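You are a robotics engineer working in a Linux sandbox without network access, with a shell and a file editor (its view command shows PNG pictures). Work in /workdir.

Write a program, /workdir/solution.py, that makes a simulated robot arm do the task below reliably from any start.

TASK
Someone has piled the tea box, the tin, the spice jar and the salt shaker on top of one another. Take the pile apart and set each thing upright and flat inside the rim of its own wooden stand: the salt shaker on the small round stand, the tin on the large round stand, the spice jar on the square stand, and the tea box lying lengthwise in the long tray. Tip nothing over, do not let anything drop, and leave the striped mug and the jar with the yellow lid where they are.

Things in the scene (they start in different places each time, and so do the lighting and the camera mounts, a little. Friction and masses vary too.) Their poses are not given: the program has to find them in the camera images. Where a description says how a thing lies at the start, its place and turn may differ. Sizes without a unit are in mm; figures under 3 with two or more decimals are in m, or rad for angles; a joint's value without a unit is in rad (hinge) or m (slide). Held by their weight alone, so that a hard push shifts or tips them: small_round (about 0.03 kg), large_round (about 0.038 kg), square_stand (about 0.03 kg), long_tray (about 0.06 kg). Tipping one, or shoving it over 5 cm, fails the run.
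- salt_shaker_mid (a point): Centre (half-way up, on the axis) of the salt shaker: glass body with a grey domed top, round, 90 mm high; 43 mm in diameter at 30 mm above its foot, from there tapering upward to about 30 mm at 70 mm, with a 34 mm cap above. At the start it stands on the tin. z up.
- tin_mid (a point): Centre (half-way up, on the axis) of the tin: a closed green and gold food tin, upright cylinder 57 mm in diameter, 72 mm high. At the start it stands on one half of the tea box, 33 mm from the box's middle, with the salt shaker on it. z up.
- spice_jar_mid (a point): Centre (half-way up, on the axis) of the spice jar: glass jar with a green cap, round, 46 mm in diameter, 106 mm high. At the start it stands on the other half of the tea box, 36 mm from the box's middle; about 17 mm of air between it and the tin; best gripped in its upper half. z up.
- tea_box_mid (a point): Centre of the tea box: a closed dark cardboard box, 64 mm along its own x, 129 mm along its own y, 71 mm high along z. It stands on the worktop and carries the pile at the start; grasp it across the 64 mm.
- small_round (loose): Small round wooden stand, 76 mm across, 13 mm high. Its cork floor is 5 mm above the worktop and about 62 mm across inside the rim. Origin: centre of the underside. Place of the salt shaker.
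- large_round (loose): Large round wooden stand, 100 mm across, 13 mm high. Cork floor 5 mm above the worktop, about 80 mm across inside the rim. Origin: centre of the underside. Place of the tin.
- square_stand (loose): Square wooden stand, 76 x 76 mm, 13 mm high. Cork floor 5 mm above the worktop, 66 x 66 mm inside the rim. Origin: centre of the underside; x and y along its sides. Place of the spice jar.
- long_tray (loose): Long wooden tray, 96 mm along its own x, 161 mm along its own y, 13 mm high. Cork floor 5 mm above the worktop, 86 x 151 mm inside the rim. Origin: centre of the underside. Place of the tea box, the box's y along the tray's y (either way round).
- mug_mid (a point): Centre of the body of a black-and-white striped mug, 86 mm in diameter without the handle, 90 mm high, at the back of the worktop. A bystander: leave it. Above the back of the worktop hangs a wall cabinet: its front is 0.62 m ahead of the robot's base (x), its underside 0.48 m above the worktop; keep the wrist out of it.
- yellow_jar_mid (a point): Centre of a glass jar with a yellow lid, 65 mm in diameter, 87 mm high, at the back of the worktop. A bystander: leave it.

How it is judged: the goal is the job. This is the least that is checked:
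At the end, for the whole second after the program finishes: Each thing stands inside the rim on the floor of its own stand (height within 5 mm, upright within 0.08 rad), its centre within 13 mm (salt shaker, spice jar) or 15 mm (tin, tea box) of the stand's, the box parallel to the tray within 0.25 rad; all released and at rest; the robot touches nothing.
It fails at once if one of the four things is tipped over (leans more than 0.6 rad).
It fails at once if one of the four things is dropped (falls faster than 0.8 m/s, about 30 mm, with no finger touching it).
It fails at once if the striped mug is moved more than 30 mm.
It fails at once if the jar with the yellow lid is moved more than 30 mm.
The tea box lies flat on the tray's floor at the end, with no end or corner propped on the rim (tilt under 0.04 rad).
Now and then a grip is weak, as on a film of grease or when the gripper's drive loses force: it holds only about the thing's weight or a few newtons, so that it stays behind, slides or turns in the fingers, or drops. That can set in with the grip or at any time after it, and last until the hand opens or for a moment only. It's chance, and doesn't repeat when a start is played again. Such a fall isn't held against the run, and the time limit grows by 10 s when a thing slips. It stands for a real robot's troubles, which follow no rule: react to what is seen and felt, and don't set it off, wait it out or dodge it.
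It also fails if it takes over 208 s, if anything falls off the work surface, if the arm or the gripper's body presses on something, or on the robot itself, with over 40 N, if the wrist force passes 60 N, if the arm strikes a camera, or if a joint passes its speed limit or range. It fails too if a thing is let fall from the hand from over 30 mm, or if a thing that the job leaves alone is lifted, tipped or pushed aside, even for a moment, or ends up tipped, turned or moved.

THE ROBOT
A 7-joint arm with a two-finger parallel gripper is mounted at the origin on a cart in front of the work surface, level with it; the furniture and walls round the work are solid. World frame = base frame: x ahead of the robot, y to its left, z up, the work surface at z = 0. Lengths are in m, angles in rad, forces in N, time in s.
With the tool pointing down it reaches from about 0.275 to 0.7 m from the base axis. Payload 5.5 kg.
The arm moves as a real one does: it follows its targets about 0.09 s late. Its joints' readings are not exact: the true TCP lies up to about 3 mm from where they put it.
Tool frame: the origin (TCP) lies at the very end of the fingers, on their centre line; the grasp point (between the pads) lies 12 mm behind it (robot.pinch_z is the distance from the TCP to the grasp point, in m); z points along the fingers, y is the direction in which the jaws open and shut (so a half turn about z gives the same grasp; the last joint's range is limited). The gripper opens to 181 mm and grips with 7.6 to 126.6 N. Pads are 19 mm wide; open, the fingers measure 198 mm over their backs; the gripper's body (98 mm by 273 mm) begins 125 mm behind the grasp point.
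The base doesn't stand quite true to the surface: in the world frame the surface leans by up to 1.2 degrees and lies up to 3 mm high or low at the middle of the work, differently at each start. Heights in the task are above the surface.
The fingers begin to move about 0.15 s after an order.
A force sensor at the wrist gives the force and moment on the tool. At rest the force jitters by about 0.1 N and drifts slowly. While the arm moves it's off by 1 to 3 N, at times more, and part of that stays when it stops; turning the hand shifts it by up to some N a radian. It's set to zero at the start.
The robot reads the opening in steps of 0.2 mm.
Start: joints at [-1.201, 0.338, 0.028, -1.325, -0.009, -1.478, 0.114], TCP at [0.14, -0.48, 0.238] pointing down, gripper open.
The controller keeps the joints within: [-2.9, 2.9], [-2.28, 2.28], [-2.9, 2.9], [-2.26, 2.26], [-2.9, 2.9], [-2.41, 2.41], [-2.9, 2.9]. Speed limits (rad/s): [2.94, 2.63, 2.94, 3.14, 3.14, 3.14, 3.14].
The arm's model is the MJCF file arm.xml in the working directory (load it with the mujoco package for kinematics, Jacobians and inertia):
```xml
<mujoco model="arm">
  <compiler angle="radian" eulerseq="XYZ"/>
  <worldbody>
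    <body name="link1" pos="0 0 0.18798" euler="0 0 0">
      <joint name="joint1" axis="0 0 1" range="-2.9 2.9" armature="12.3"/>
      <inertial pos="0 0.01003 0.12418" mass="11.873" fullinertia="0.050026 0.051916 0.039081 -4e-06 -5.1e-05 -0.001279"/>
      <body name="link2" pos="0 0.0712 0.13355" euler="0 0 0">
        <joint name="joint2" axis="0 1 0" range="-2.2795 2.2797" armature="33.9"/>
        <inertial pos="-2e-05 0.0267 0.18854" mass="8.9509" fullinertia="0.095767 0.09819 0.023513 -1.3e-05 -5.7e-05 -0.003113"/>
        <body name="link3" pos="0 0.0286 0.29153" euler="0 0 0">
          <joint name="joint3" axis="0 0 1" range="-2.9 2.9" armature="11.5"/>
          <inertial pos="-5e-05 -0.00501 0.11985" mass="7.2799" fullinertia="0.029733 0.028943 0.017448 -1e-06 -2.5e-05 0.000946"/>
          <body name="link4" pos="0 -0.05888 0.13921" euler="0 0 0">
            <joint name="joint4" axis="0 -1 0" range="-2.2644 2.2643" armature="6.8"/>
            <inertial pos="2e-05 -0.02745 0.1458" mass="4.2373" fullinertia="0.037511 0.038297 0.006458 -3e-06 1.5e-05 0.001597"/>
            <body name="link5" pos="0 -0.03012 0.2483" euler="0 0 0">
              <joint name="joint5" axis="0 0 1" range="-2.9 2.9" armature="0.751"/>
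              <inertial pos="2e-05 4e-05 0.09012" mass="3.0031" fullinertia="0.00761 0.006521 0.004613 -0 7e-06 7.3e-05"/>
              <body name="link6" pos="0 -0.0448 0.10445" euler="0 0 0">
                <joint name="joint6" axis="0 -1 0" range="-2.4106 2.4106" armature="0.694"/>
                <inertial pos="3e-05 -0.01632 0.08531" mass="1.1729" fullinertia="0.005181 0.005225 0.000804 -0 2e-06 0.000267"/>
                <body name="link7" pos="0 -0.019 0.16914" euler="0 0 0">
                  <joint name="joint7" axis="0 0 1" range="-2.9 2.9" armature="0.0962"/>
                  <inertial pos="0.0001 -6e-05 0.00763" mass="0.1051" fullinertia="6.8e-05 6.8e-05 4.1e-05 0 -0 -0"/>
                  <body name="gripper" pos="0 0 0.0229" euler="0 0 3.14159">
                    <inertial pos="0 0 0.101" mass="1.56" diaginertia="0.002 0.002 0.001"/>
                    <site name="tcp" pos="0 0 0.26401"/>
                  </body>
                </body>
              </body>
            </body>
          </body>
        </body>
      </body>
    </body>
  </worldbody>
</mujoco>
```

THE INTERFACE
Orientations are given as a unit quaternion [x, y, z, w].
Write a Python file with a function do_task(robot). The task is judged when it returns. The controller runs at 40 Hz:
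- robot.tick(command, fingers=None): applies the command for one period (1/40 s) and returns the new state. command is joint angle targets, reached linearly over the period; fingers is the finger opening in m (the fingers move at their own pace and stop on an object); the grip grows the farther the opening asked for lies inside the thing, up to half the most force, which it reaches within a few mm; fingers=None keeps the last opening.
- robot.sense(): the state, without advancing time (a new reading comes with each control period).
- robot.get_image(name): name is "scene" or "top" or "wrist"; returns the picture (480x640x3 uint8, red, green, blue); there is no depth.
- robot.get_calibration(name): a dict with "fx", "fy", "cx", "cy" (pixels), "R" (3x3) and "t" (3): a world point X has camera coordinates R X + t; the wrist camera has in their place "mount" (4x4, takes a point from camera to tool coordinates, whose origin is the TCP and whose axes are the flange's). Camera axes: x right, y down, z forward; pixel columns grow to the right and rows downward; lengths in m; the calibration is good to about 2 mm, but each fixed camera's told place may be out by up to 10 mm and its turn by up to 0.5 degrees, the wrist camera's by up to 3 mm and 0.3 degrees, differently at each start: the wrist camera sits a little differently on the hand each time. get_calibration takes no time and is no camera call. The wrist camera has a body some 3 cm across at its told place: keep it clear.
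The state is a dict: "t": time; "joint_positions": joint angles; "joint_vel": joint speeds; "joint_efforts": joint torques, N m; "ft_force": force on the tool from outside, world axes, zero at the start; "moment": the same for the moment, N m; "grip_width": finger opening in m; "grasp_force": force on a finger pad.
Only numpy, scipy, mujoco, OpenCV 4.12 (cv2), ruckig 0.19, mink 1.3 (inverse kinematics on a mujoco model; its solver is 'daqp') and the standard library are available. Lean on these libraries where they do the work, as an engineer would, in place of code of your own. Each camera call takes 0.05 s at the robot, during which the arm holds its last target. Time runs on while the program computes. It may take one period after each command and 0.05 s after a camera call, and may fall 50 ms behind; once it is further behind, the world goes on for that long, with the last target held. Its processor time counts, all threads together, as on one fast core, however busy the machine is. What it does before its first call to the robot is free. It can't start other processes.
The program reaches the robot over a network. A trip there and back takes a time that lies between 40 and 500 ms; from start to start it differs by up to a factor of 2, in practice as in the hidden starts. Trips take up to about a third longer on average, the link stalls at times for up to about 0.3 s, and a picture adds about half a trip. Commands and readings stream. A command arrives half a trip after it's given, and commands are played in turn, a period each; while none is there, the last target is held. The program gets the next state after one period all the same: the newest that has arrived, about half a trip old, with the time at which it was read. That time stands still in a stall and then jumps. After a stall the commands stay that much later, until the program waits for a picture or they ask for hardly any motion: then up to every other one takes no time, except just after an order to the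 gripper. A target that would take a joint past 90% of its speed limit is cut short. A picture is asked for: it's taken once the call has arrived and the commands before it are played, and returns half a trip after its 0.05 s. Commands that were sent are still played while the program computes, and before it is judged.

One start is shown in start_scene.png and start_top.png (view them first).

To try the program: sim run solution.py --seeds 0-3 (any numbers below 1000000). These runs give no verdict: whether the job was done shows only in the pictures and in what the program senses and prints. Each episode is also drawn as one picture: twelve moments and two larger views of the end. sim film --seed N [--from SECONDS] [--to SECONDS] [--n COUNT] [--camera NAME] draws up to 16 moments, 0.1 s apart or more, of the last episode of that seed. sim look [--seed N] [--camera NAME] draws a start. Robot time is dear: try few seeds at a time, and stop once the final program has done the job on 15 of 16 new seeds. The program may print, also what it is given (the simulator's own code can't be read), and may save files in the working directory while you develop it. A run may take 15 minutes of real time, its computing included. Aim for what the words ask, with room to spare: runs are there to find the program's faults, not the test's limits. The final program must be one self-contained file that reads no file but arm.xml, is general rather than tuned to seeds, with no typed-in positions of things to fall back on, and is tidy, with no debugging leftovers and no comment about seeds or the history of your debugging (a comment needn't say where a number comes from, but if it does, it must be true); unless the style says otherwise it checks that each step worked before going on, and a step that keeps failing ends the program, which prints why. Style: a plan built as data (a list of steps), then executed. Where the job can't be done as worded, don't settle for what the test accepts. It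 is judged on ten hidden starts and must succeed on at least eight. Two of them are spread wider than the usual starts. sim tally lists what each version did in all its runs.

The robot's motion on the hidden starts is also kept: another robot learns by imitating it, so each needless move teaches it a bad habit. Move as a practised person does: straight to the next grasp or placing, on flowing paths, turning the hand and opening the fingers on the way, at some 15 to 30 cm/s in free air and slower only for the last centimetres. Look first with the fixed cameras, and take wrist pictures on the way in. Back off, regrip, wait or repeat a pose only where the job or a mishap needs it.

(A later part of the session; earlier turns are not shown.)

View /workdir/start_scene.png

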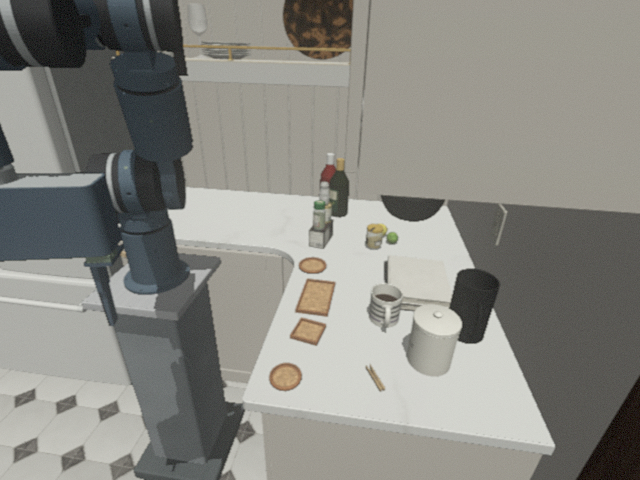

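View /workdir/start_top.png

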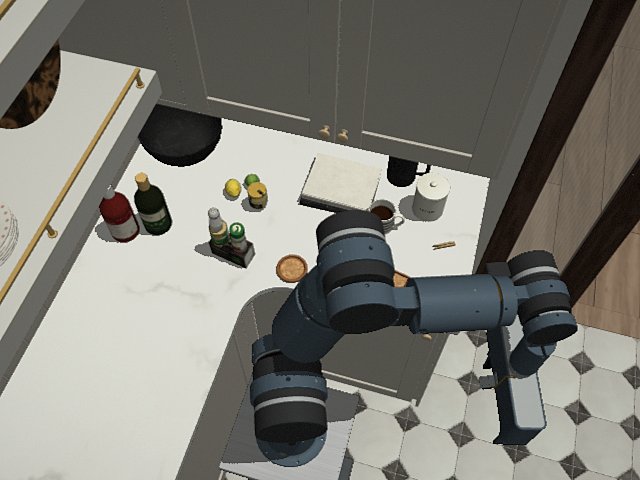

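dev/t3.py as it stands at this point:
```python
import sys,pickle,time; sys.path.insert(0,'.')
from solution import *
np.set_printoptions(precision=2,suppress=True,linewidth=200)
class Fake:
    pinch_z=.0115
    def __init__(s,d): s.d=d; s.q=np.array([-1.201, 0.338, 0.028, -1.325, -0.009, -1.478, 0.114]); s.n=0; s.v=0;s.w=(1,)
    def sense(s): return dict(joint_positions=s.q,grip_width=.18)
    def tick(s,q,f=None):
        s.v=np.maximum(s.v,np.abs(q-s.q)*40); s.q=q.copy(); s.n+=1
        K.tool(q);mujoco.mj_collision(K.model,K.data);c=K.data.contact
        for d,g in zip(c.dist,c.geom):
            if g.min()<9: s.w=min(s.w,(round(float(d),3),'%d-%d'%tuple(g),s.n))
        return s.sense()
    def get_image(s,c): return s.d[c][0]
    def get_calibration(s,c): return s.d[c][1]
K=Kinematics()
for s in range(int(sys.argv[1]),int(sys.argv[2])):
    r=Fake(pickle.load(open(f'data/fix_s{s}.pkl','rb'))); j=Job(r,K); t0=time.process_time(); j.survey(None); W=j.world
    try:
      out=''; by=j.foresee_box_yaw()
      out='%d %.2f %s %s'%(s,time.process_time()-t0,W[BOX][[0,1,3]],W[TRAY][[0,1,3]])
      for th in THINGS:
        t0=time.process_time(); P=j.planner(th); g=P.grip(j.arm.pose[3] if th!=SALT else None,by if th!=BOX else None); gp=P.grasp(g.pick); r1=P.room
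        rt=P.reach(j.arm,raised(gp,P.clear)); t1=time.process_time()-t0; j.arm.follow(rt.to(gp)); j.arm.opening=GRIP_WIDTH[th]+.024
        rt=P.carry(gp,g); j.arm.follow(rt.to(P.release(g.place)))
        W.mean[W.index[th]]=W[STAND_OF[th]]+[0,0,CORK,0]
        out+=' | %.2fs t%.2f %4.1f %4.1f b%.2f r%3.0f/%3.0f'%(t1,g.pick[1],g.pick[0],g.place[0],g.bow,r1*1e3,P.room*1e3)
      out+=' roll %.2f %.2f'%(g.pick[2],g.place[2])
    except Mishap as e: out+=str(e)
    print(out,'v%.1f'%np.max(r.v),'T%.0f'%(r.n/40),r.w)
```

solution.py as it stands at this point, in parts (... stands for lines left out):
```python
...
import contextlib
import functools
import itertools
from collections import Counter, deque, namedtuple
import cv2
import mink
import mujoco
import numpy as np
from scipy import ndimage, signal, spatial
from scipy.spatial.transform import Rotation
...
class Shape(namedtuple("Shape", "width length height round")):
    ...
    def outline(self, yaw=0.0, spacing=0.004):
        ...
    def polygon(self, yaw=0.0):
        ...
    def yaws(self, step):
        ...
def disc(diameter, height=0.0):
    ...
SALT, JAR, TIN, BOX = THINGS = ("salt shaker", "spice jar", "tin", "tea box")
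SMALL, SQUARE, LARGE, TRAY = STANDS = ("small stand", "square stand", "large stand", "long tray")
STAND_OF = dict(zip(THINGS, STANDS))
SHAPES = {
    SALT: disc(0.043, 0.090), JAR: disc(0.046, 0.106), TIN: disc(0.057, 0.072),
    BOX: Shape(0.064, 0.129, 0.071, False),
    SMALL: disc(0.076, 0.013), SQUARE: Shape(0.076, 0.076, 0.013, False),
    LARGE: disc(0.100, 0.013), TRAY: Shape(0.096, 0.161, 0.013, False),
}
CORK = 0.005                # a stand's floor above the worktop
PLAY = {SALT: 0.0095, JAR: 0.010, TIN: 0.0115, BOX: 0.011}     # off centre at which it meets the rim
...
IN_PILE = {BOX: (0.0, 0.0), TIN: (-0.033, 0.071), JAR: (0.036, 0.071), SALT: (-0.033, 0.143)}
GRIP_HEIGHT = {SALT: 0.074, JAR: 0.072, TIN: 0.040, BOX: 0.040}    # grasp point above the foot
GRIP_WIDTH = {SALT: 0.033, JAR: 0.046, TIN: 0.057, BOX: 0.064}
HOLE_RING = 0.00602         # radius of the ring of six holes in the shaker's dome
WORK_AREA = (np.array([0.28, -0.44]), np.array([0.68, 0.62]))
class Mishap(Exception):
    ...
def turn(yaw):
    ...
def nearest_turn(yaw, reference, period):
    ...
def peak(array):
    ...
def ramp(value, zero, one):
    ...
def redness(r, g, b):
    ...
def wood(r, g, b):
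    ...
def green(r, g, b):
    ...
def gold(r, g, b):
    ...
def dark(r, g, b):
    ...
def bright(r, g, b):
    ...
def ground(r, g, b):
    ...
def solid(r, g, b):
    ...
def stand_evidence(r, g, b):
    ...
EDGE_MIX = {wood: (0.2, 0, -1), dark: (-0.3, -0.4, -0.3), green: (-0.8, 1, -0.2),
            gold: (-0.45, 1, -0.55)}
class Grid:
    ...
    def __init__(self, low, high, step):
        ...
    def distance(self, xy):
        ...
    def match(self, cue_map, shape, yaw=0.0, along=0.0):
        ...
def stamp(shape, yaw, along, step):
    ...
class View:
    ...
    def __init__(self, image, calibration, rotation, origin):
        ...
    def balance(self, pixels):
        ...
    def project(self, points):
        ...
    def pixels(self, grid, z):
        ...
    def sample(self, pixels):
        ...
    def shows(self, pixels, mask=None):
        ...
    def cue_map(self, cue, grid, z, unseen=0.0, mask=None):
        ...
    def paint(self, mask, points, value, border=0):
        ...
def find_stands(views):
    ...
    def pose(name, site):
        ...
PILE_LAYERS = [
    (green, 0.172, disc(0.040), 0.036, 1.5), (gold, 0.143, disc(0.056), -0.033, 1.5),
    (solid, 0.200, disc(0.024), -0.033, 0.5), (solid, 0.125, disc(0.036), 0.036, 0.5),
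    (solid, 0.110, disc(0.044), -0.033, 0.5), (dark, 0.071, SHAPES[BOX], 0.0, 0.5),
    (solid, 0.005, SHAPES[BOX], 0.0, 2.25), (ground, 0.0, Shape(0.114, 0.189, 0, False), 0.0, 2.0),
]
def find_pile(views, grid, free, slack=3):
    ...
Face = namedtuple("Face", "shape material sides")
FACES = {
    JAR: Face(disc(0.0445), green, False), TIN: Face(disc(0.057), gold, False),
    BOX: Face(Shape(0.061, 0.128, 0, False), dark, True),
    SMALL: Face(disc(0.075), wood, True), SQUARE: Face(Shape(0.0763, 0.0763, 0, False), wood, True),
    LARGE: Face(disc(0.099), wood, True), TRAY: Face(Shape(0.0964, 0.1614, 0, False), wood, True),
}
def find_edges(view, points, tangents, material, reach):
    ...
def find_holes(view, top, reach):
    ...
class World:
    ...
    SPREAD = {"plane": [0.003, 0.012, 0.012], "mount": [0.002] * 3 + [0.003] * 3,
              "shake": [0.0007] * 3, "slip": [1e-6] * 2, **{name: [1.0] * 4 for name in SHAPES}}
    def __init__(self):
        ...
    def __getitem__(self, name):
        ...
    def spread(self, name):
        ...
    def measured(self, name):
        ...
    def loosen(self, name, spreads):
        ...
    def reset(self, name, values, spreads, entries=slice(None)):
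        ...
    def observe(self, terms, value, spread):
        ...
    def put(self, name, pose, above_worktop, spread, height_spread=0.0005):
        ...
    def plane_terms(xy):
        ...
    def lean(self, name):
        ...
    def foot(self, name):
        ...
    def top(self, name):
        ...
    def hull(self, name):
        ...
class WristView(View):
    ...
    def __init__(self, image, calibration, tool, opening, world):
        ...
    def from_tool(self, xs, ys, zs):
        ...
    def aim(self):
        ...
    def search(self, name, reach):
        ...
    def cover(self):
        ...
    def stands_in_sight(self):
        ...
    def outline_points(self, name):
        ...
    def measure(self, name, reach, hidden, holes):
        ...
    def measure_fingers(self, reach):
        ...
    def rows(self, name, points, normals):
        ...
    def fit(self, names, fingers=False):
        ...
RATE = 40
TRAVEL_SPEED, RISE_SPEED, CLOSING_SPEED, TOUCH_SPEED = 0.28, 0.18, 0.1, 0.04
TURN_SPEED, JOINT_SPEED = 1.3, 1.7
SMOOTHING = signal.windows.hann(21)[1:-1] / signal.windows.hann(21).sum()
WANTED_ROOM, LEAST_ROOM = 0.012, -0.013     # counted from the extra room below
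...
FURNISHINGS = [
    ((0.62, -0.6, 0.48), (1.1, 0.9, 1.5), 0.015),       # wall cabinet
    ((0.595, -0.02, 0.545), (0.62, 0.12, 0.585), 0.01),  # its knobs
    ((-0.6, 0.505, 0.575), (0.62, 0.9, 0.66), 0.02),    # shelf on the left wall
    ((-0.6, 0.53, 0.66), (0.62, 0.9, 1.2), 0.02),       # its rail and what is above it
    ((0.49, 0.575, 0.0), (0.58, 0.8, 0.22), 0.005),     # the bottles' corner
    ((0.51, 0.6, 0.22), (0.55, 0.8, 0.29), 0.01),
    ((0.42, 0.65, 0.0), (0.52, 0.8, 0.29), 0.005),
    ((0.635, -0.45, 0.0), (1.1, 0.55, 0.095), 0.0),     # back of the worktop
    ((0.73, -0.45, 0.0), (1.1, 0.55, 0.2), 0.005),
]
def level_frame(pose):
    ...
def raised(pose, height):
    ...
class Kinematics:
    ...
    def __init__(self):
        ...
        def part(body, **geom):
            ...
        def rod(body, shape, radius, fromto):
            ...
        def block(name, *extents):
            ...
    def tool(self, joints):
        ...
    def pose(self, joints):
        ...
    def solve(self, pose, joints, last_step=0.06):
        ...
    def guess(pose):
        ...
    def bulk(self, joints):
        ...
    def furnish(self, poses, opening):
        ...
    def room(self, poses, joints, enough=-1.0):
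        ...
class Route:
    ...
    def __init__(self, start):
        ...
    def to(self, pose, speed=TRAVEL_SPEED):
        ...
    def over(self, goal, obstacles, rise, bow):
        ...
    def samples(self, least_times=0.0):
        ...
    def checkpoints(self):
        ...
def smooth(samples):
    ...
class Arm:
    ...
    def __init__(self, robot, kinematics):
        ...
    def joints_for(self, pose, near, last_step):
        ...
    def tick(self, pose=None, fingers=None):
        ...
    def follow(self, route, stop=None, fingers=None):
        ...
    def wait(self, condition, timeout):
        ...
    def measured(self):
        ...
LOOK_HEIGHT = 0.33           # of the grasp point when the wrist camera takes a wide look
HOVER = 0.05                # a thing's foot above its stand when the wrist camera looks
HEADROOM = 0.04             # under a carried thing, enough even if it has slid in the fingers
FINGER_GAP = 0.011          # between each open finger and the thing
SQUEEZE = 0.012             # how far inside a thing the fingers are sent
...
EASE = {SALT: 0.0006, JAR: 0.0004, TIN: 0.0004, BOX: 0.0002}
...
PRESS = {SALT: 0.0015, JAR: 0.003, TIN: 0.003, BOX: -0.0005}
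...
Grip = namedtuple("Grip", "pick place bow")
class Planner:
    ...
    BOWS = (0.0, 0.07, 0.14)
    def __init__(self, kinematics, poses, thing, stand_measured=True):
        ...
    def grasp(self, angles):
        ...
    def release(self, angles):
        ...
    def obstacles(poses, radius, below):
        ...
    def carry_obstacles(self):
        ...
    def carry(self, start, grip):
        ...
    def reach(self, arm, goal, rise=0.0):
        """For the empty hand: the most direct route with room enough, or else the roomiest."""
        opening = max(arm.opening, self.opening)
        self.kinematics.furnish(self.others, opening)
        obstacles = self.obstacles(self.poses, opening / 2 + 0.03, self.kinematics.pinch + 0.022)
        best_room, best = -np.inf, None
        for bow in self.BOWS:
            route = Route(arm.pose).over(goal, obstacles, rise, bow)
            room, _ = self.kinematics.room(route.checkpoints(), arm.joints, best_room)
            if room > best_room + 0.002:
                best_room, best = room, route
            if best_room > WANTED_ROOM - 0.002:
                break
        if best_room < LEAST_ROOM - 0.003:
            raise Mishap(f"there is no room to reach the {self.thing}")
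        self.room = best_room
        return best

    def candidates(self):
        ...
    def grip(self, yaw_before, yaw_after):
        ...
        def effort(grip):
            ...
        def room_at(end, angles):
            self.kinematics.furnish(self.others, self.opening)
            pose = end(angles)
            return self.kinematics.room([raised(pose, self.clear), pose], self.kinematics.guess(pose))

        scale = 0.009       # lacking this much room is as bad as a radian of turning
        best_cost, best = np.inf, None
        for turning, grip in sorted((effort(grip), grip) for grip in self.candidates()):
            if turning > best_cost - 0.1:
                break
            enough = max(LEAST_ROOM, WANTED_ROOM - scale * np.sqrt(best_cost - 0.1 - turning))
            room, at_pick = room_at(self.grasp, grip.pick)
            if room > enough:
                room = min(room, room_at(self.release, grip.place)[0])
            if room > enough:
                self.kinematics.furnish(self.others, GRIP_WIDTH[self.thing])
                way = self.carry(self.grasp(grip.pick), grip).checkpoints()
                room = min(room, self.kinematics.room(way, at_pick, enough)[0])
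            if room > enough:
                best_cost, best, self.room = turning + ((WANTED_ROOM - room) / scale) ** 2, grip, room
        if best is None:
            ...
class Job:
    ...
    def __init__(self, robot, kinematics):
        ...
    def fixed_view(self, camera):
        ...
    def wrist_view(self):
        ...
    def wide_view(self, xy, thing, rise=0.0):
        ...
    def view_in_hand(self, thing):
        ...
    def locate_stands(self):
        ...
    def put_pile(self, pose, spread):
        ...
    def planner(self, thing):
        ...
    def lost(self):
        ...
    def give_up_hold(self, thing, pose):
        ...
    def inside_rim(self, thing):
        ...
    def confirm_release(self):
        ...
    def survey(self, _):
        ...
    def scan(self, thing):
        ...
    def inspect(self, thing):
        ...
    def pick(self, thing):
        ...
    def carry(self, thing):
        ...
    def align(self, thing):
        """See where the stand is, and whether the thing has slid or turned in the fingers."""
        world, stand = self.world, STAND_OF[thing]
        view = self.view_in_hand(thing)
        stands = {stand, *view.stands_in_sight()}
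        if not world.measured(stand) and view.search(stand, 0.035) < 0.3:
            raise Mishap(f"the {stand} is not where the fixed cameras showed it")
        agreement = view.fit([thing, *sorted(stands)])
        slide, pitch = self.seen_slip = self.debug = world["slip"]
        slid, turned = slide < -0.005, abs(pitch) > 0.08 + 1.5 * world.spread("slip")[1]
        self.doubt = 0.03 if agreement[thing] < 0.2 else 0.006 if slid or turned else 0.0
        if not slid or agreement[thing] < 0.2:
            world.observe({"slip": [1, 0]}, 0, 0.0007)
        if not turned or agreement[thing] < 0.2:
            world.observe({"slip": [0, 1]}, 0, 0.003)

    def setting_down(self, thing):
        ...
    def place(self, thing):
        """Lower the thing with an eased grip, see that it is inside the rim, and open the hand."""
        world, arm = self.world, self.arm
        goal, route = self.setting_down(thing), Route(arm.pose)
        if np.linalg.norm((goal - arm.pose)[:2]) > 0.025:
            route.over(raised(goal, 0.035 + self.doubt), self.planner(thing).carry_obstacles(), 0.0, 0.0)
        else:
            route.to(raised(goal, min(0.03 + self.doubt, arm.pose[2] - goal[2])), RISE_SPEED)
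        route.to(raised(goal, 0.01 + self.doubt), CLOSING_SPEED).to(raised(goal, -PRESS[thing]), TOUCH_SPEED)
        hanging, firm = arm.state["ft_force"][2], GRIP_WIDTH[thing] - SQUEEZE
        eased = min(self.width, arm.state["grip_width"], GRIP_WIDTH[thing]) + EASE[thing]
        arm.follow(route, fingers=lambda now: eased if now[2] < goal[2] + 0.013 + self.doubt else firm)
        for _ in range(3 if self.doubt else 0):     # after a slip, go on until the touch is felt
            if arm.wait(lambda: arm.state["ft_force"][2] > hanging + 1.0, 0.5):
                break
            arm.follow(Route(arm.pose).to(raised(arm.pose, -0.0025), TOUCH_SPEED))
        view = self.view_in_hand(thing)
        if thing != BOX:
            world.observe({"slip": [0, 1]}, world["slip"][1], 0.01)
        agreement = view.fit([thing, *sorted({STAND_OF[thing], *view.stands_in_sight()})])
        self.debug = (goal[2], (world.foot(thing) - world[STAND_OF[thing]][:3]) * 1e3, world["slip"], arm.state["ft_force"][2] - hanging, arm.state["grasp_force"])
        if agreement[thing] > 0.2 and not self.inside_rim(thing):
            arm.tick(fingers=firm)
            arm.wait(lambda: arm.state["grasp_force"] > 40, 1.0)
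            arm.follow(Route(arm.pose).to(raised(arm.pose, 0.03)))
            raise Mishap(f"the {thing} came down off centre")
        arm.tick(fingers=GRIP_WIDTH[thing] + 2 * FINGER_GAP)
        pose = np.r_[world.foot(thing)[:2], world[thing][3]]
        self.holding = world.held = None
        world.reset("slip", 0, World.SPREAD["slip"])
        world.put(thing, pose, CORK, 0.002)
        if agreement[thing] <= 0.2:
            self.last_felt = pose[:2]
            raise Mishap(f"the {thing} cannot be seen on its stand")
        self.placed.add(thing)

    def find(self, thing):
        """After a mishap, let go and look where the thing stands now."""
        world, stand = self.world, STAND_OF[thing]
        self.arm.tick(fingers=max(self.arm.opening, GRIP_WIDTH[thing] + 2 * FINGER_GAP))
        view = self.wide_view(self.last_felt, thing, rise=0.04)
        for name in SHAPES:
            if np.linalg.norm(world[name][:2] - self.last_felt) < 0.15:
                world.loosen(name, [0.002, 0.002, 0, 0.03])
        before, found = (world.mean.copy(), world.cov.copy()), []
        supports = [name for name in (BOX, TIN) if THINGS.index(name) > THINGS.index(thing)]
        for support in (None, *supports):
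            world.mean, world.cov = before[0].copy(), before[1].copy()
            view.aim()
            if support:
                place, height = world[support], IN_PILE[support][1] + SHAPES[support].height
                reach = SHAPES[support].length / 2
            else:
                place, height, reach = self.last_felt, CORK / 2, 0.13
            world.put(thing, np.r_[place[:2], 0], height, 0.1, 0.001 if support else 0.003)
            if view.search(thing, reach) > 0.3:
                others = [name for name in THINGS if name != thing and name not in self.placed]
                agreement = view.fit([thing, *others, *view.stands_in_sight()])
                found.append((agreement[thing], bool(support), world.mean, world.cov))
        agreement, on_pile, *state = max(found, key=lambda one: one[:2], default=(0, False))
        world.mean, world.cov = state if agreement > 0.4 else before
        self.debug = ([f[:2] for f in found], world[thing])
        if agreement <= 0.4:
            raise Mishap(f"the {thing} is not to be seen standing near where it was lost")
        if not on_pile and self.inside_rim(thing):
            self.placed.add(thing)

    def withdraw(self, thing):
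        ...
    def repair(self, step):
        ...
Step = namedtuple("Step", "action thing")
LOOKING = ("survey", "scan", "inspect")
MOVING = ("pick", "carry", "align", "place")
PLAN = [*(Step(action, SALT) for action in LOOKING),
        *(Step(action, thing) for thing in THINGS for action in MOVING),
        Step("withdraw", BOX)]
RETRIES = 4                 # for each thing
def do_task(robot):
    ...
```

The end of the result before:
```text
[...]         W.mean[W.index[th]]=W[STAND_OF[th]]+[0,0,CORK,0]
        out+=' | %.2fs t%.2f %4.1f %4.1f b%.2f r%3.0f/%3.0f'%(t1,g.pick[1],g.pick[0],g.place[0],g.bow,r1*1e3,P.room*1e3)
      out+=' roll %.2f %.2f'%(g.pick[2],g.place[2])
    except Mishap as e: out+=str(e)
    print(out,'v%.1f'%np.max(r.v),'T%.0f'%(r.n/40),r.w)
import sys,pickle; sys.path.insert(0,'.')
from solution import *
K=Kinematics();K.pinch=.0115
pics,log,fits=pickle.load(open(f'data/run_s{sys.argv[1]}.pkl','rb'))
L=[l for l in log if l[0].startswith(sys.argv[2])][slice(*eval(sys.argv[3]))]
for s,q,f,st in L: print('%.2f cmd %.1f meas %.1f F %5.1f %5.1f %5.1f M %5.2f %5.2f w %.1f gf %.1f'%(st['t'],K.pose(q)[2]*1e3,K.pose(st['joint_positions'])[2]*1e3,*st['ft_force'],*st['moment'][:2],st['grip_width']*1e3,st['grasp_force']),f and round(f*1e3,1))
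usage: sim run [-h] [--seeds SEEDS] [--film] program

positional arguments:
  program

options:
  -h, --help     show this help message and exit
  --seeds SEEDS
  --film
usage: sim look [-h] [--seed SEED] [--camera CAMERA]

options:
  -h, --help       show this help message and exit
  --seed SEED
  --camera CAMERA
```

```bash
cd /workdir && cat > dev/lay.py <<'E'
import sys,pickle,time; sys.path.insert(0,'.')
from solution import *
np.set_printoptions(precision=2,suppress=True,linewidth=200)
class Fake:
    pinch_z=.0115
    def __init__(s,d): s.d=d; s.q=np.array([-1.201, 0.338, 0.028, -1.325, -0.009, -1.478, 0.114])
    def sense(s): return dict(joint_positions=s.q,grip_width=.18)
    def get_image(s,c): return s.d[c][0]
    def get_calibration(s,c): return s.d[c][1]
K=Kinematics(); out=[]
for s in range(40):
    j=Job(Fake(pickle.load(open(f'data/fix_s{s}.pkl','rb'))),K); j.survey(None); W=j.world
    P={n:W[n].copy() for n in SHAPES}; out.append(P)
    print(s,*['%s %.3f %6.3f %4.2f |'%(n[:3],*P[n][:2],P[n][3]%np.pi) for n in (BOX,TRAY,SMALL,SQUARE,LARGE)])
pickle.dump(out,open('data/layouts.pkl','wb'))
E
python dev/lay.py
```

```text
0 tea 0.544  0.104 0.00 | lon 0.440  0.460 2.86 | sma 0.535 -0.300 0.00 | squ 0.465  0.290 0.26 | lar 0.535 -0.070 0.00 |
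1 tea 0.560 -0.088 0.39 | lon 0.450  0.395 3.12 | sma 0.480 -0.155 0.00 | squ 0.545  0.250 1.30 | lar 0.540 -0.295 0.00 |
2 tea 0.552 -0.072 0.00 | lon 0.445  0.350 3.12 | sma 0.475  0.165 0.00 | squ 0.545 -0.335 1.30 | lar 0.485 -0.145 0.00 |
3 tea 0.576 -0.072 0.00 | lon 0.520  0.355 2.86 | sma 0.550 -0.345 0.00 | squ 0.545 -0.240 0.26 | lar 0.500  0.180 0.00 |
4 tea 0.520  0.032 0.39 | lon 0.380  0.480 2.86 | sma 0.465 -0.330 0.00 | squ 0.530 -0.210 0.26 | lar 0.495  0.175 0.00 |
5 tea 0.568 -0.072 0.00 | lon 0.480  0.475 2.86 | sma 0.555  0.110 0.00 | squ 0.550 -0.210 0.26 | lar 0.530 -0.350 0.00 |
6 tea 0.568  0.400 0.00 | lon 0.540  0.075 3.12 | sma 0.535 -0.180 0.00 | squ 0.555  0.260 0.26 | lar 0.490 -0.325 0.00 |
7 tea 0.472 -0.024 0.00 | lon 0.530  0.355 0.26 | sma 0.505  0.125 0.00 | squ 0.505 -0.160 0.00 | lar 0.490 -0.290 0.00 |
8 tea 0.544  0.368 0.39 | lon 0.500 -0.005 3.12 | sma 0.570 -0.345 0.00 | squ 0.575 -0.210 0.00 | lar 0.535  0.210 0.00 |
9 tea 0.408  0.384 2.75 | lon 0.535  0.075 2.86 | sma 0.490 -0.085 0.00 | squ 0.575  0.275 0.00 | lar 0.495 -0.220 0.00 |
10 tea 0.536  0.400 0.00 | lon 0.495  0.095 3.12 | sma 0.500  0.285 0.00 | squ 0.560 -0.070 0.00 | lar 0.495 -0.225 0.00 |
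11 tea 0.360  0.376 0.39 | lon 0.490  0.080 2.86 | sma 0.525 -0.170 0.00 | squ 0.555 -0.275 0.26 | lar 0.505  0.260 0.00 |
12 tea 0.512 -0.040 0.00 | lon 0.480  0.370 2.86 | sma 0.550  0.110 0.00 | squ 0.535 -0.180 1.30 | lar 0.500 -0.310 0.00 |
13 tea 0.536  0.400 0.00 | lon 0.515  0.070 0.00 | sma 0.555  0.225 0.00 | squ 0.495 -0.330 0.26 | lar 0.525 -0.110 0.00 |
14 tea 0.512  0.464 0.39 | lon 0.515  0.050 2.86 | sma 0.565 -0.330 0.00 | squ 0.490  0.240 0.52 | lar 0.505 -0.115 0.00 |
15 tea 0.400  0.336 0.00 | lon 0.495  0.040 3.12 | sma 0.495 -0.115 0.00 | squ 0.515  0.215 0.00 | lar 0.520 -0.325 0.00 |
16 tea 0.504  0.024 0.39 | lon 0.405  0.355 2.86 | sma 0.480 -0.200 0.00 | squ 0.525 -0.340 0.26 | lar 0.515  0.180 0.00 |
17 tea 0.480  0.376 2.75 | lon 0.510 -0.010 0.00 | sma 0.485 -0.355 0.00 | squ 0.490 -0.185 1.30 | lar 0.525  0.160 0.00 |
18 tea 0.488 -0.088 0.00 | lon 0.550  0.400 0.00 | sma 0.580 -0.185 0.00 | squ 0.525  0.140 0.26 | lar 0.535 -0.320 0.00 |
19 tea 0.488 -0.024 2.75 | lon 0.390  0.415 0.00 | sma 0.575  0.200 0.00 | squ 0.535 -0.335 0.00 | lar 0.535 -0.155 0.00 |
20 tea 0.512  0.408 2.75 | lon 0.540 -0.080 3.12 | sma 0.475 -0.230 0.00 | squ 0.510  0.270 1.30 | lar 0.565 -0.320 0.00 |
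21 tea 0.408  0.472 0.00 | lon 0.515  0.050 0.00 | sma 0.475 -0.165 0.00 | squ 0.495 -0.310 0.00 | lar 0.510  0.215 0.00 |
22 tea 0.496 -0.088 0.00 | lon 0.530  0.420 0.26 | sma 0.495 -0.210 0.00 | squ 0.505 -0.345 0.00 | lar 0.570  0.225 0.00 |
23 tea 0.552  0.280 2.75 | lon 0.500 -0.005 3.12 | sma 0.555 -0.195 0.00 | squ 0.530  0.145 0.00 | lar 0.530 -0.315 0.00 |
24 tea 0.496 -0.096 2.75 | lon 0.395  0.430 2.86 | sma 0.520 -0.330 0.00 | squ 0.540 -0.220 0.00 | lar 0.505  0.280 0.00 |
25 tea 0.488  0.432 0.00 | lon 0.525  0.055 3.12 | sma 0.495 -0.235 0.00 | squ 0.500 -0.105 1.30 | lar 0.535  0.235 0.00 |
26 tea 0.560  0.272 0.00 | lon 0.525 -0.025 2.86 | sma 0.575 -0.200 0.00 | squ 0.505  0.130 0.00 | lar 0.500 -0.335 0.00 |
27 tea 0.560  0.088 0.00 | lon 0.385  0.385 3.12 | sma 0.490  0.275 0.00 | squ 0.555 -0.130 0.26 | lar 0.505 -0.295 0.00 |
28 tea 0.432  0.360 2.75 | lon 0.510  0.005 0.26 | sma 0.485  0.190 0.00 | squ 0.545 -0.155 0.00 | lar 0.560 -0.310 0.00 |
29 tea 0.552 -0.064 2.75 | lon 0.390  0.430 0.26 | sma 0.520  0.165 0.00 | squ 0.570 -0.350 0.26 | lar 0.495 -0.190 0.00 |
30 tea 0.392  0.384 0.39 | lon 0.565  0.050 2.86 | sma 0.450  0.245 0.00 | squ 0.515 -0.180 0.00 | lar 0.530 -0.325 0.00 |
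31 tea 0.552  0.000 0.39 | lon 0.555  0.435 2.86 | sma 0.560  0.165 0.00 | squ 0.480 -0.315 1.30 | lar 0.535 -0.180 0.00 |
32 tea 0.504  0.112 0.00 | lon 0.400  0.440 0.00 | sma 0.480 -0.225 0.00 | squ 0.520 -0.105 1.30 | lar 0.520  0.295 0.00 |
33 tea 0.560 -0.040 0.00 | lon 0.440  0.460 0.00 | sma 0.580 -0.355 0.00 | squ 0.480 -0.250 0.00 | lar 0.510  0.190 0.00 |
34 tea 0.488 -0.008 0.00 | lon 0.550  0.430 0.00 | sma 0.530 -0.140 0.00 | squ 0.565 -0.355 0.26 | lar 0.545  0.255 0.00 |
35 tea 0.528 -0.072 0.00 | lon 0.390  0.390 0.26 | sma 0.500 -0.195 0.00 | squ 0.485  0.250 0.00 | lar 0.500 -0.320 0.00 |
36 tea 0.416  0.432 0.39 | lon 0.530  0.090 0.26 | sma 0.535 -0.290 0.00 | squ 0.485  0.290 1.30 | lar 0.530 -0.080 0.00 |
37 tea 0.528 -0.016 0.39 | lon 0.520  0.445 2.86 | sma 0.545 -0.300 0.00 | squ 0.600 -0.155 1.30 | lar 0.530  0.220 0.00 |
38 tea 0.544  0.384 0.39 | lon 0.480 -0.015 3.12 | sma 0.565 -0.315 0.00 | squ 0.525 -0.185 1.30 | lar 0.505  0.195 0.00 |
39 tea 0.576 -0.008 0.00 | lon 0.540  0.320 3.12 | sma 0.555 -0.155 0.00 | squ 0.565 -0.320 0.26 | lar 0.560  0.150 0.00 |
```

```bash
cd /workdir && cat > dev/e1.py <<'E'
exec(open('dev/ed.py').read())
rep('''        self.room = best_room
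''','')
rep('''                best_cost, best, self.room = turning + ((WANTED_ROOM - room) / scale) ** 2, grip, room
''','''                best_cost, best = turning + ((WANTED_ROOM - room) / scale) ** 2, grip
''')
rep('slide, pitch = self.seen_slip = self.debug = world["slip"]','slide, pitch = world["slip"]')
between('        self.debug = (goal[2]','        if agreement[thing] > 0.2 and not','')
between('        self.debug = ([f[:2]','        if agreement <= 0.4','')
done()
E
python dev/e1.py; grep -n "debug\|self.room\|seen_slip" solution.py
cat > dev/t4.py <<'E'
import sys,pickle,time; sys.path.insert(0,'.')
from solution import *
np.set_printoptions(precision=2,suppress=True,linewidth=200)
class Fake:
    pinch_z=.0115
    def __init__(s): s.q=np.array([-1.201, 0.338, 0.028, -1.325, -0.009, -1.478, 0.114]); s.n=0; s.v=0;s.w=(1,)
    def sense(s): return dict(joint_positions=s.q,grip_width=.18)
    def tick(s,q,f=None):
        s.v=np.maximum(s.v,np.abs(q-s.q)*40); s.q=q.copy(); s.n+=1
        K.tool(q);mujoco.mj_collision(K.model,K.data);c=K.data.contact
        for d,g in zip(c.dist,c.geom):
            if g.min()<9: s.w=min(s.w,(round(float(d),3),'%d-%d'%tuple(g),s.tag))
        return s.sense()
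K=Kinematics(); L=pickle.load(open('data/layouts.pkl','rb')); k=float(sys.argv[3]); rng=np.random.default_rng(int(sys.argv[1]))
for s in range(int(sys.argv[1]),int(sys.argv[2])):
    r=Fake(); j=Job(r,K); W=j.world; P0={n:v.copy() for n,v in L[s].items()}
    for n,p in P0.items():
        c=0.47 if p[1]>0.32 else 0.525
        p[0]=min(c+(p[0]-c)*k,0.605); p[1]+=(k-1)*0.1*(p[1]>0.42)
        if n in (BOX,TRAY): p[3]=rng.uniform(-.35,.35)*k+np.pi*(abs(p[3]-np.pi)<1.5)
    for n in STANDS: W.put(n,P0[n][[0,1,3]],0,.001)
    j.put_pile(P0[BOX][[0,1,3]],.001)
    out='%d %s %s'%(s,W[BOX][[0,1,3]],W[TRAY][[0,1,3]])
    try:
      at_last = {name: W[name if name in (BOX, *STANDS) else STAND_OF[name]] for name in SHAPES}
      by=None
      with contextlib.suppress(Mishap): by=Planner(K,at_last,BOX).grip(0.0,None).pick[0]
      j.wrist_view=lambda:None; j.stands_certain=True; r.tag='look'; j.wide_view(W[BOX][:2]-[0,.08],SALT)
      for th in THINGS:
        t0=time.process_time(); P=j.planner(th); g=P.grip(j.arm.pose[3],by if th!=BOX else None); gp=P.grasp(g.pick)
        rt=P.reach(j.arm,raised(gp,P.clear)); t1=time.process_time()-t0; r.tag='pick '+th; j.arm.follow(rt.to(gp)); j.arm.opening=GRIP_WIDTH[th]+.022
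        rt=P.carry(gp,g); r.tag='carry '+th; j.arm.follow(rt.to(P.release(g.place)))
        W.mean[W.index[th]]=W[STAND_OF[th]]+[0,0,CORK,0]
        out+=' | %.1fs t%.2f %4.1f %4.1f'%(t1,g.pick[1],g.pick[0],g.place[0])
      out+=' roll %.2f %.2f'%(g.pick[2],g.place[2])
    except Mishap as e: out+=' !!! '+str(e)
    print(out,'v%.1f'%np.max(r.v),'T%.0f'%(r.n/40),r.w)
E
nproc; for i in 0 10 20 30; do python dev/t4.py $i $((i+10)) 1.5 > dev/t4_$i.txt 2>&1 & done; wait; cat dev/t4_{0,10,20,30}.txt
```

```text
4
0 [0.55 0.1  0.14] [0.43 0.51 2.9 ] | 0.0s t0.25 -0.4 -0.4 | 0.0s t0.40 -0.8 -0.8 | 0.0s t0.25 -0.8 -0.8 | 0.1s t0.45 -1.4  1.3 roll 0.00 -0.00 v1.7 T20 (0.021, '13-1', 'pick salt shaker')
1 [ 0.58 -0.09  2.66] [0.44 0.4  2.63] | 0.1s t0.40  0.0  0.0 | 0.1s t0.25  0.4  0.4 | 0.0s t0.25  0.4  0.4 | 0.1s t0.30  1.1  1.1 roll -0.06 -0.00 v1.2 T20 (0.004, '7-15', 'carry tea box')
2 [ 0.57 -0.07  0.33] [0.43 0.35 3.57] | 0.1s t0.40 -0.4 -0.8 | 0.1s t0.25 -0.8 -0.8 | 0.0s t0.25 -0.8 -0.8 | 0.2s t0.45 -1.2  2.0 roll 0.00 -0.00 v1.7 T20 (0.015, '7-16', 'carry tea box')
3 [ 0.6  -0.07  0.11] [0.55 0.36 3.38] | 0.0s t0.55  0.0  0.0 | 0.1s t0.40 -0.8 -0.8 | 0.0s t0.25 -0.4 -0.4 !!! there is no room to move the tea box v1.7 T14 (0.007, '7-16', 'carry tin')
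4 [0.52 0.03 0.05] [0.34 0.53 3.6 ] | 0.0s t0.25  0.0  0.0 | 0.1s t0.25  0.8  0.8 | 0.0s t0.25  0.8  0.8 | 0.2s t0.45  1.6  2.0 roll -0.09 -0.03 v1.7 T20 (0.016, '11-0', 'carry tea box')
5 [ 0.59 -0.07  0.33] [0.49 0.53 2.62] | 0.1s t0.55 -0.4 -0.4 | 0.1s t0.25 -0.8 -0.8 | 0.0s t0.25 -0.8 -0.8 | 0.1s t0.45 -1.2  1.0 roll 0.00 -0.00 v1.7 T20 (-0.009, '7-16', 'carry tea box')
6 [0.6  0.4  0.38] [0.55 0.08 2.65] | 0.0s t0.55  0.4  0.4 | 0.1s t0.55  1.2  1.2 | 0.1s t0.25  0.8  0.8 !!! there is no room to move the tea box v1.7 T19 (0.002, '7-15', 'carry tin')
7 [ 0.45 -0.02  0.24] [ 0.56  0.36 -0.34] | 0.0s t0.25  0.0  0.0 | 0.1s t0.25  1.2  1.2 | 0.0s t0.25  1.2  1.2 | 0.0s t0.30  1.8  1.2 roll -0.00 -0.00 v1.7 T20 (0.02, '7-15', 'carry tea box')
8 [0.58 0.37 0.38] [ 0.49 -0.    3.19] | 0.1s t0.55  0.0  0.0 | 0.2s t0.25  1.2  0.0 | 0.0s t0.25  0.0  0.0 | 0.2s t0.00 -1.2 -1.5 roll 0.09 0.00 v1.4 T25 (-0.0, '7-16', 'carry tea box')
9 [0.38 0.38 2.93] [0.54 0.08 3.06] | 0.0s t0.25  0.8  0.8 | 0.1s t0.25  0.8  0.4 | 0.1s t0.25  0.8  0.8 | 0.0s t0.15  1.4  1.5 roll -0.00 -0.03 v1.3 T24 (0.003, '7-15', 'pick tin')
10 [0.57 0.4  3.62] [0.48 0.1  2.83] | 0.1s t0.55  0.4 -0.4 | 0.2s t0.40  1.2  0.8 | 0.1s t0.40  0.8  0.8 !!! there is no room to move the tea box v1.7 T19 (0.012, '7-15', 'pick tin')
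11 [0.31 0.38 3.49] [0.47 0.08 2.77] | 0.1s t0.25  0.4  0.4 | 0.1s t0.40  1.2  0.8 | 0.0s t0.25  0.8  0.8 | 0.0s t0.15  1.9  1.2 roll -0.00 -0.00 v1.2 T25 (0.019, '7-15', 'pick tin')
12 [ 0.51 -0.04  3.16] [0.49 0.37 2.76] | 0.0s t0.25  0.0  0.0 | 0.1s t0.25  0.8  0.8 | 0.0s t0.25  0.8  0.8 | 0.1s t0.15  1.6  1.2 roll -0.03 -0.00 v1.7 T19 (0.024, '11-1', 'carry tea box')
13 [0.57 0.4  0.2 ] [0.51 0.07 0.36] | 0.1s t0.40  0.4  0.4 | 0.3s t0.40  0.8  0.8 | 0.0s t0.25  0.8  0.8 | 0.2s t0.15  1.8  1.9 roll -0.09 -0.03 v1.1 T25 (0.011, '7-15', 'carry tea box')
14 [ 0.53  0.51 -0.08] [0.51 0.05 3.62] | 0.1s t0.55  0.8  0.8 | 0.3s t0.55  1.2  1.2 | 0.0s t0.40  1.2  1.2 | 0.1s t0.45  1.5 -1.1 roll -0.00 0.00 v1.7 T28 (-0.032, '7-15', 'carry salt shaker')
15 [0.37 0.34 0.34] [0.48 0.04 2.97] | 0.0s t0.25  0.0  0.0 | 0.1s t0.25  1.2  0.0 | 0.0s t0.25  0.0  0.0 | 0.0s t0.00 -1.2 -1.7 roll 0.00 0.00 v1.4 T24 (1,)
16 [0.49 0.02 0.08] [0.37 0.36 3.41] | 0.0s t0.25  0.0  0.0 | 0.1s t0.25  0.8  0.8 | 0.0s t0.25  0.8  0.8 | 0.0s t0.15  1.7  1.8 roll -0.00 -0.00 v1.7 T19 (0.035, '0-14', 'carry spice jar')
17 [0.49 0.38 3.49] [ 0.5  -0.01  0.46] | 0.1s t0.25  0.8  0.8 | 0.1s t0.25  1.2  1.2 | 0.0s t0.25  1.2  1.2 | 0.1s t0.15  1.9  2.0 roll -0.00 -0.06 v1.3 T26 (0.016, '11-1', 'carry tea box')
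18 [ 0.47 -0.09  2.77] [0.59 0.4  0.26] | 0.0s t0.25  0.0  0.0 | 0.1s t0.25  0.4  0.4 | 0.0s t0.25  0.4  0.4 !!! there is no room to move the tea box v1.1 T14 (0.016, '7-15', 'carry salt shaker')
19 [ 0.47 -0.02 -0.38] [0.35 0.42 0.43] | 0.0s t0.25  0.0  0.0 | 0.0s t0.25  0.4  0.4 | 0.0s t0.25  0.4  0.4 | 0.0s t0.30  1.2  2.0 roll -0.00 -0.00 v1.3 T19 (0.021, '7-15', 'carry salt shaker')
20 [0.53 0.41 2.91] [ 0.55 -0.08  3.1 ] | 0.1s t0.55  0.4  0.4 | 0.0s t0.25  0.8  0.8 | 0.1s t0.40  0.8  0.8 | 0.2s t0.15  1.3  1.5 roll -0.00 -0.09 v1.5 T26 (0.002, '7-15', 'pick tea box')
21 [ 0.38  0.52 -0.4 ] [0.51 0.05 0.02] | 0.0s t0.40  0.8  0.8 | 0.1s t0.55  1.2  1.2 | 0.0s t0.40  1.2  1.2 | 0.1s t0.45  1.2  1.6 roll -0.00 -0.03 v1.2 T28 (0.003, '11-1', 'carry tea box')
22 [ 0.48 -0.09 -0.1 ] [ 0.56  0.47 -0.45] | 0.0s t0.25  0.0  0.0 | 0.0s t0.25  0.8  0.8 | 0.1s t0.25  0.4  0.4 | 0.1s t0.45  1.5  1.1 roll -0.00 -0.00 v1.7 T20 (0.009, '7-15', 'pick tea box')
23 [0.57 0.28 2.72] [ 0.49 -0.    3.65] | 0.0s t0.40  0.0  0.0 | 0.0s t0.25  0.4  0.4 | 0.0s t0.25  0.4  0.4 | 0.1s t0.15  1.1  2.1 roll -0.00 -0.03 v1.4 T24 (0.013, '11-1', 'pick tea box')
24 [ 0.48 -0.1   0.2 ] [0.36 0.48 3.09] | 0.0s t0.25  0.0  0.0 | 0.1s t0.55  1.2  1.2 | 0.0s t0.25  1.2  1.2 | 0.1s t0.30  1.8  1.5 roll -0.06 -0.00 v1.3 T20 (0.023, '11-0', 'carry spice jar')
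25 [0.5  0.48 0.15] [0.53 0.06 2.9 ] | 0.0s t0.40  0.8  0.8 | 0.1s t0.55  1.2  1.2 | 0.1s t0.40  1.2  1.2 | 0.1s t0.45  1.7  1.3 roll -0.00 -0.00 v1.6 T26 (0.015, '11-1', 'carry tea box')
26 [ 0.58  0.27 -0.21] [ 0.53 -0.02  2.69] | 0.0s t0.40  0.0  0.0 | 0.3s t0.55  0.8  0.8 | 0.0s t0.25  0.8  0.8 | 0.1s t0.45  1.4  1.1 roll -0.00 -0.00 v1.7 T24 (0.003, '7-15', 'carry tea box')
27 [ 0.58  0.09 -0.47] [0.34 0.39 3.46] | 0.1s t0.40  0.0  0.0 | 0.1s t0.40  0.4  0.4 | 0.0s t0.25  0.4  0.4 | 0.1s t0.30  1.1  1.9 roll -0.03 -0.00 v1.7 T21 (0.004, '7-15', 'carry tea box')
28 [0.41 0.36 0.33] [ 0.5   0.01 -0.52] | 0.0s t0.25  0.0  0.0 | 0.1s t0.25  1.2  0.8 | 0.1s t0.40  0.8  0.8 | 0.1s t0.15  1.9  1.1 roll -0.00 -0.00 v1.3 T25 (0.009, '7-15', 'pick tea box')
29 [ 0.57 -0.06 -0.18] [ 0.35  0.48 -0.43] | 0.1s t0.40  0.4  0.8 | 0.2s t0.55  0.8  0.4 | 0.0s t0.25  0.4  0.4 | 0.1s t0.30  1.4  1.1 roll -0.09 -0.00 v1.2 T20 (0.008, '11-0', 'carry tea box')
30 [0.35 0.38 2.86] [0.59 0.05 3.07] | 0.0s t0.25  0.8  0.8 | 0.0s t0.25  0.8  0.8 | 0.0s t0.25  0.8  0.8 | 0.2s t0.15  1.3  1.5 roll -0.00 -0.09 v1.3 T27 (-0.004, '7-15', 'carry tea box')
31 [ 0.57  0.   -0.43] [0.6  0.49 3.24] | 0.0s t0.25  0.0  0.0 | 0.1s t0.40  0.4  0.4 | 0.0s t0.25  0.4  0.4 !!! there is no room to move the tea box v1.7 T14 (0.025, '13-0', 'carry salt shaker')
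32 [0.49 0.11 0.3 ] [0.37 0.49 0.39] | 0.0s t0.25  0.0  0.0 | 0.0s t0.25 -0.8 -0.8 | 0.0s t0.25 -0.8 -0.8 | 0.2s t0.45 -1.3  2.0 roll 0.00 -0.00 v1.7 T21 (1,)
33 [ 0.58 -0.04 -0.18] [ 0.43  0.51 -0.41] | 0.1s t0.40  0.0  0.0 | 0.2s t0.55  0.8  0.8 | 0.0s t0.25  0.8  0.8 | 0.2s t0.30  1.4  1.2 roll -0.09 -0.09 v1.6 T20 (-0.001, '11-1', 'carry tea box')
34 [ 0.47 -0.01 -0.11] [0.59 0.48 0.1 ] | 0.0s t0.25  0.0  0.0 | 0.1s t0.40  0.8  0.8 | 0.1s t0.25  0.8  0.8 !!! there is no room to move the tea box v1.4 T15 (0.004, '7-15', 'pick tin')
35 [ 0.53 -0.07 -0.26] [0.35 0.39 0.15] | 0.0s t0.25  0.0  0.0 | 0.1s t0.25  0.8  0.8 | 0.0s t0.25  0.8  0.8 | 0.1s t0.30  1.3  1.7 roll -0.03 -0.00 v1.1 T19 (0.027, '11-0', 'carry tea box')
36 [0.39 0.48 3.56] [ 0.53  0.09 -0.11] | 0.2s t0.55  0.8  0.8 | 0.1s t0.25  1.6  1.6 | 0.1s t0.40  1.2  1.2 | 0.2s t0.45  2.0  1.5 roll -0.00 -0.09 v1.3 T26 (0.013, '7-15', 'carry salt shaker')
37 [ 0.53 -0.02 -0.02] [0.55 0.5  3.42] | 0.0s t0.25  0.0  0.0 | 0.2s t0.25  0.8  0.0 | 0.0s t0.25  0.0  0.0 | 0.2s t0.30  1.5  1.9 roll -0.03 -0.09 v1.7 T20 (-0.001, '11-1', 'pick tea box')
38 [0.58 0.38 0.12] [ 0.46 -0.01  3.4 ] | 0.1s t0.40  0.4  0.4 | 0.1s t0.40  1.2  1.2 | 0.0s t0.40  1.2  1.2 | 0.1s t0.15  1.7  1.8 roll -0.09 -0.00 v1.1 T25 (-0.002, '7-15', 'carry salt shaker')
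39 [ 0.6  -0.01  3.15] [0.58 0.32 3.54] | 0.1s t0.55  0.4  0.4 | 0.1s t0.55  0.8  0.8 | 0.1s t0.25  0.4  0.4 !!! there is no room to move the tea box v1.3 T15 (0.004, '7-15', 'pick tin')
```

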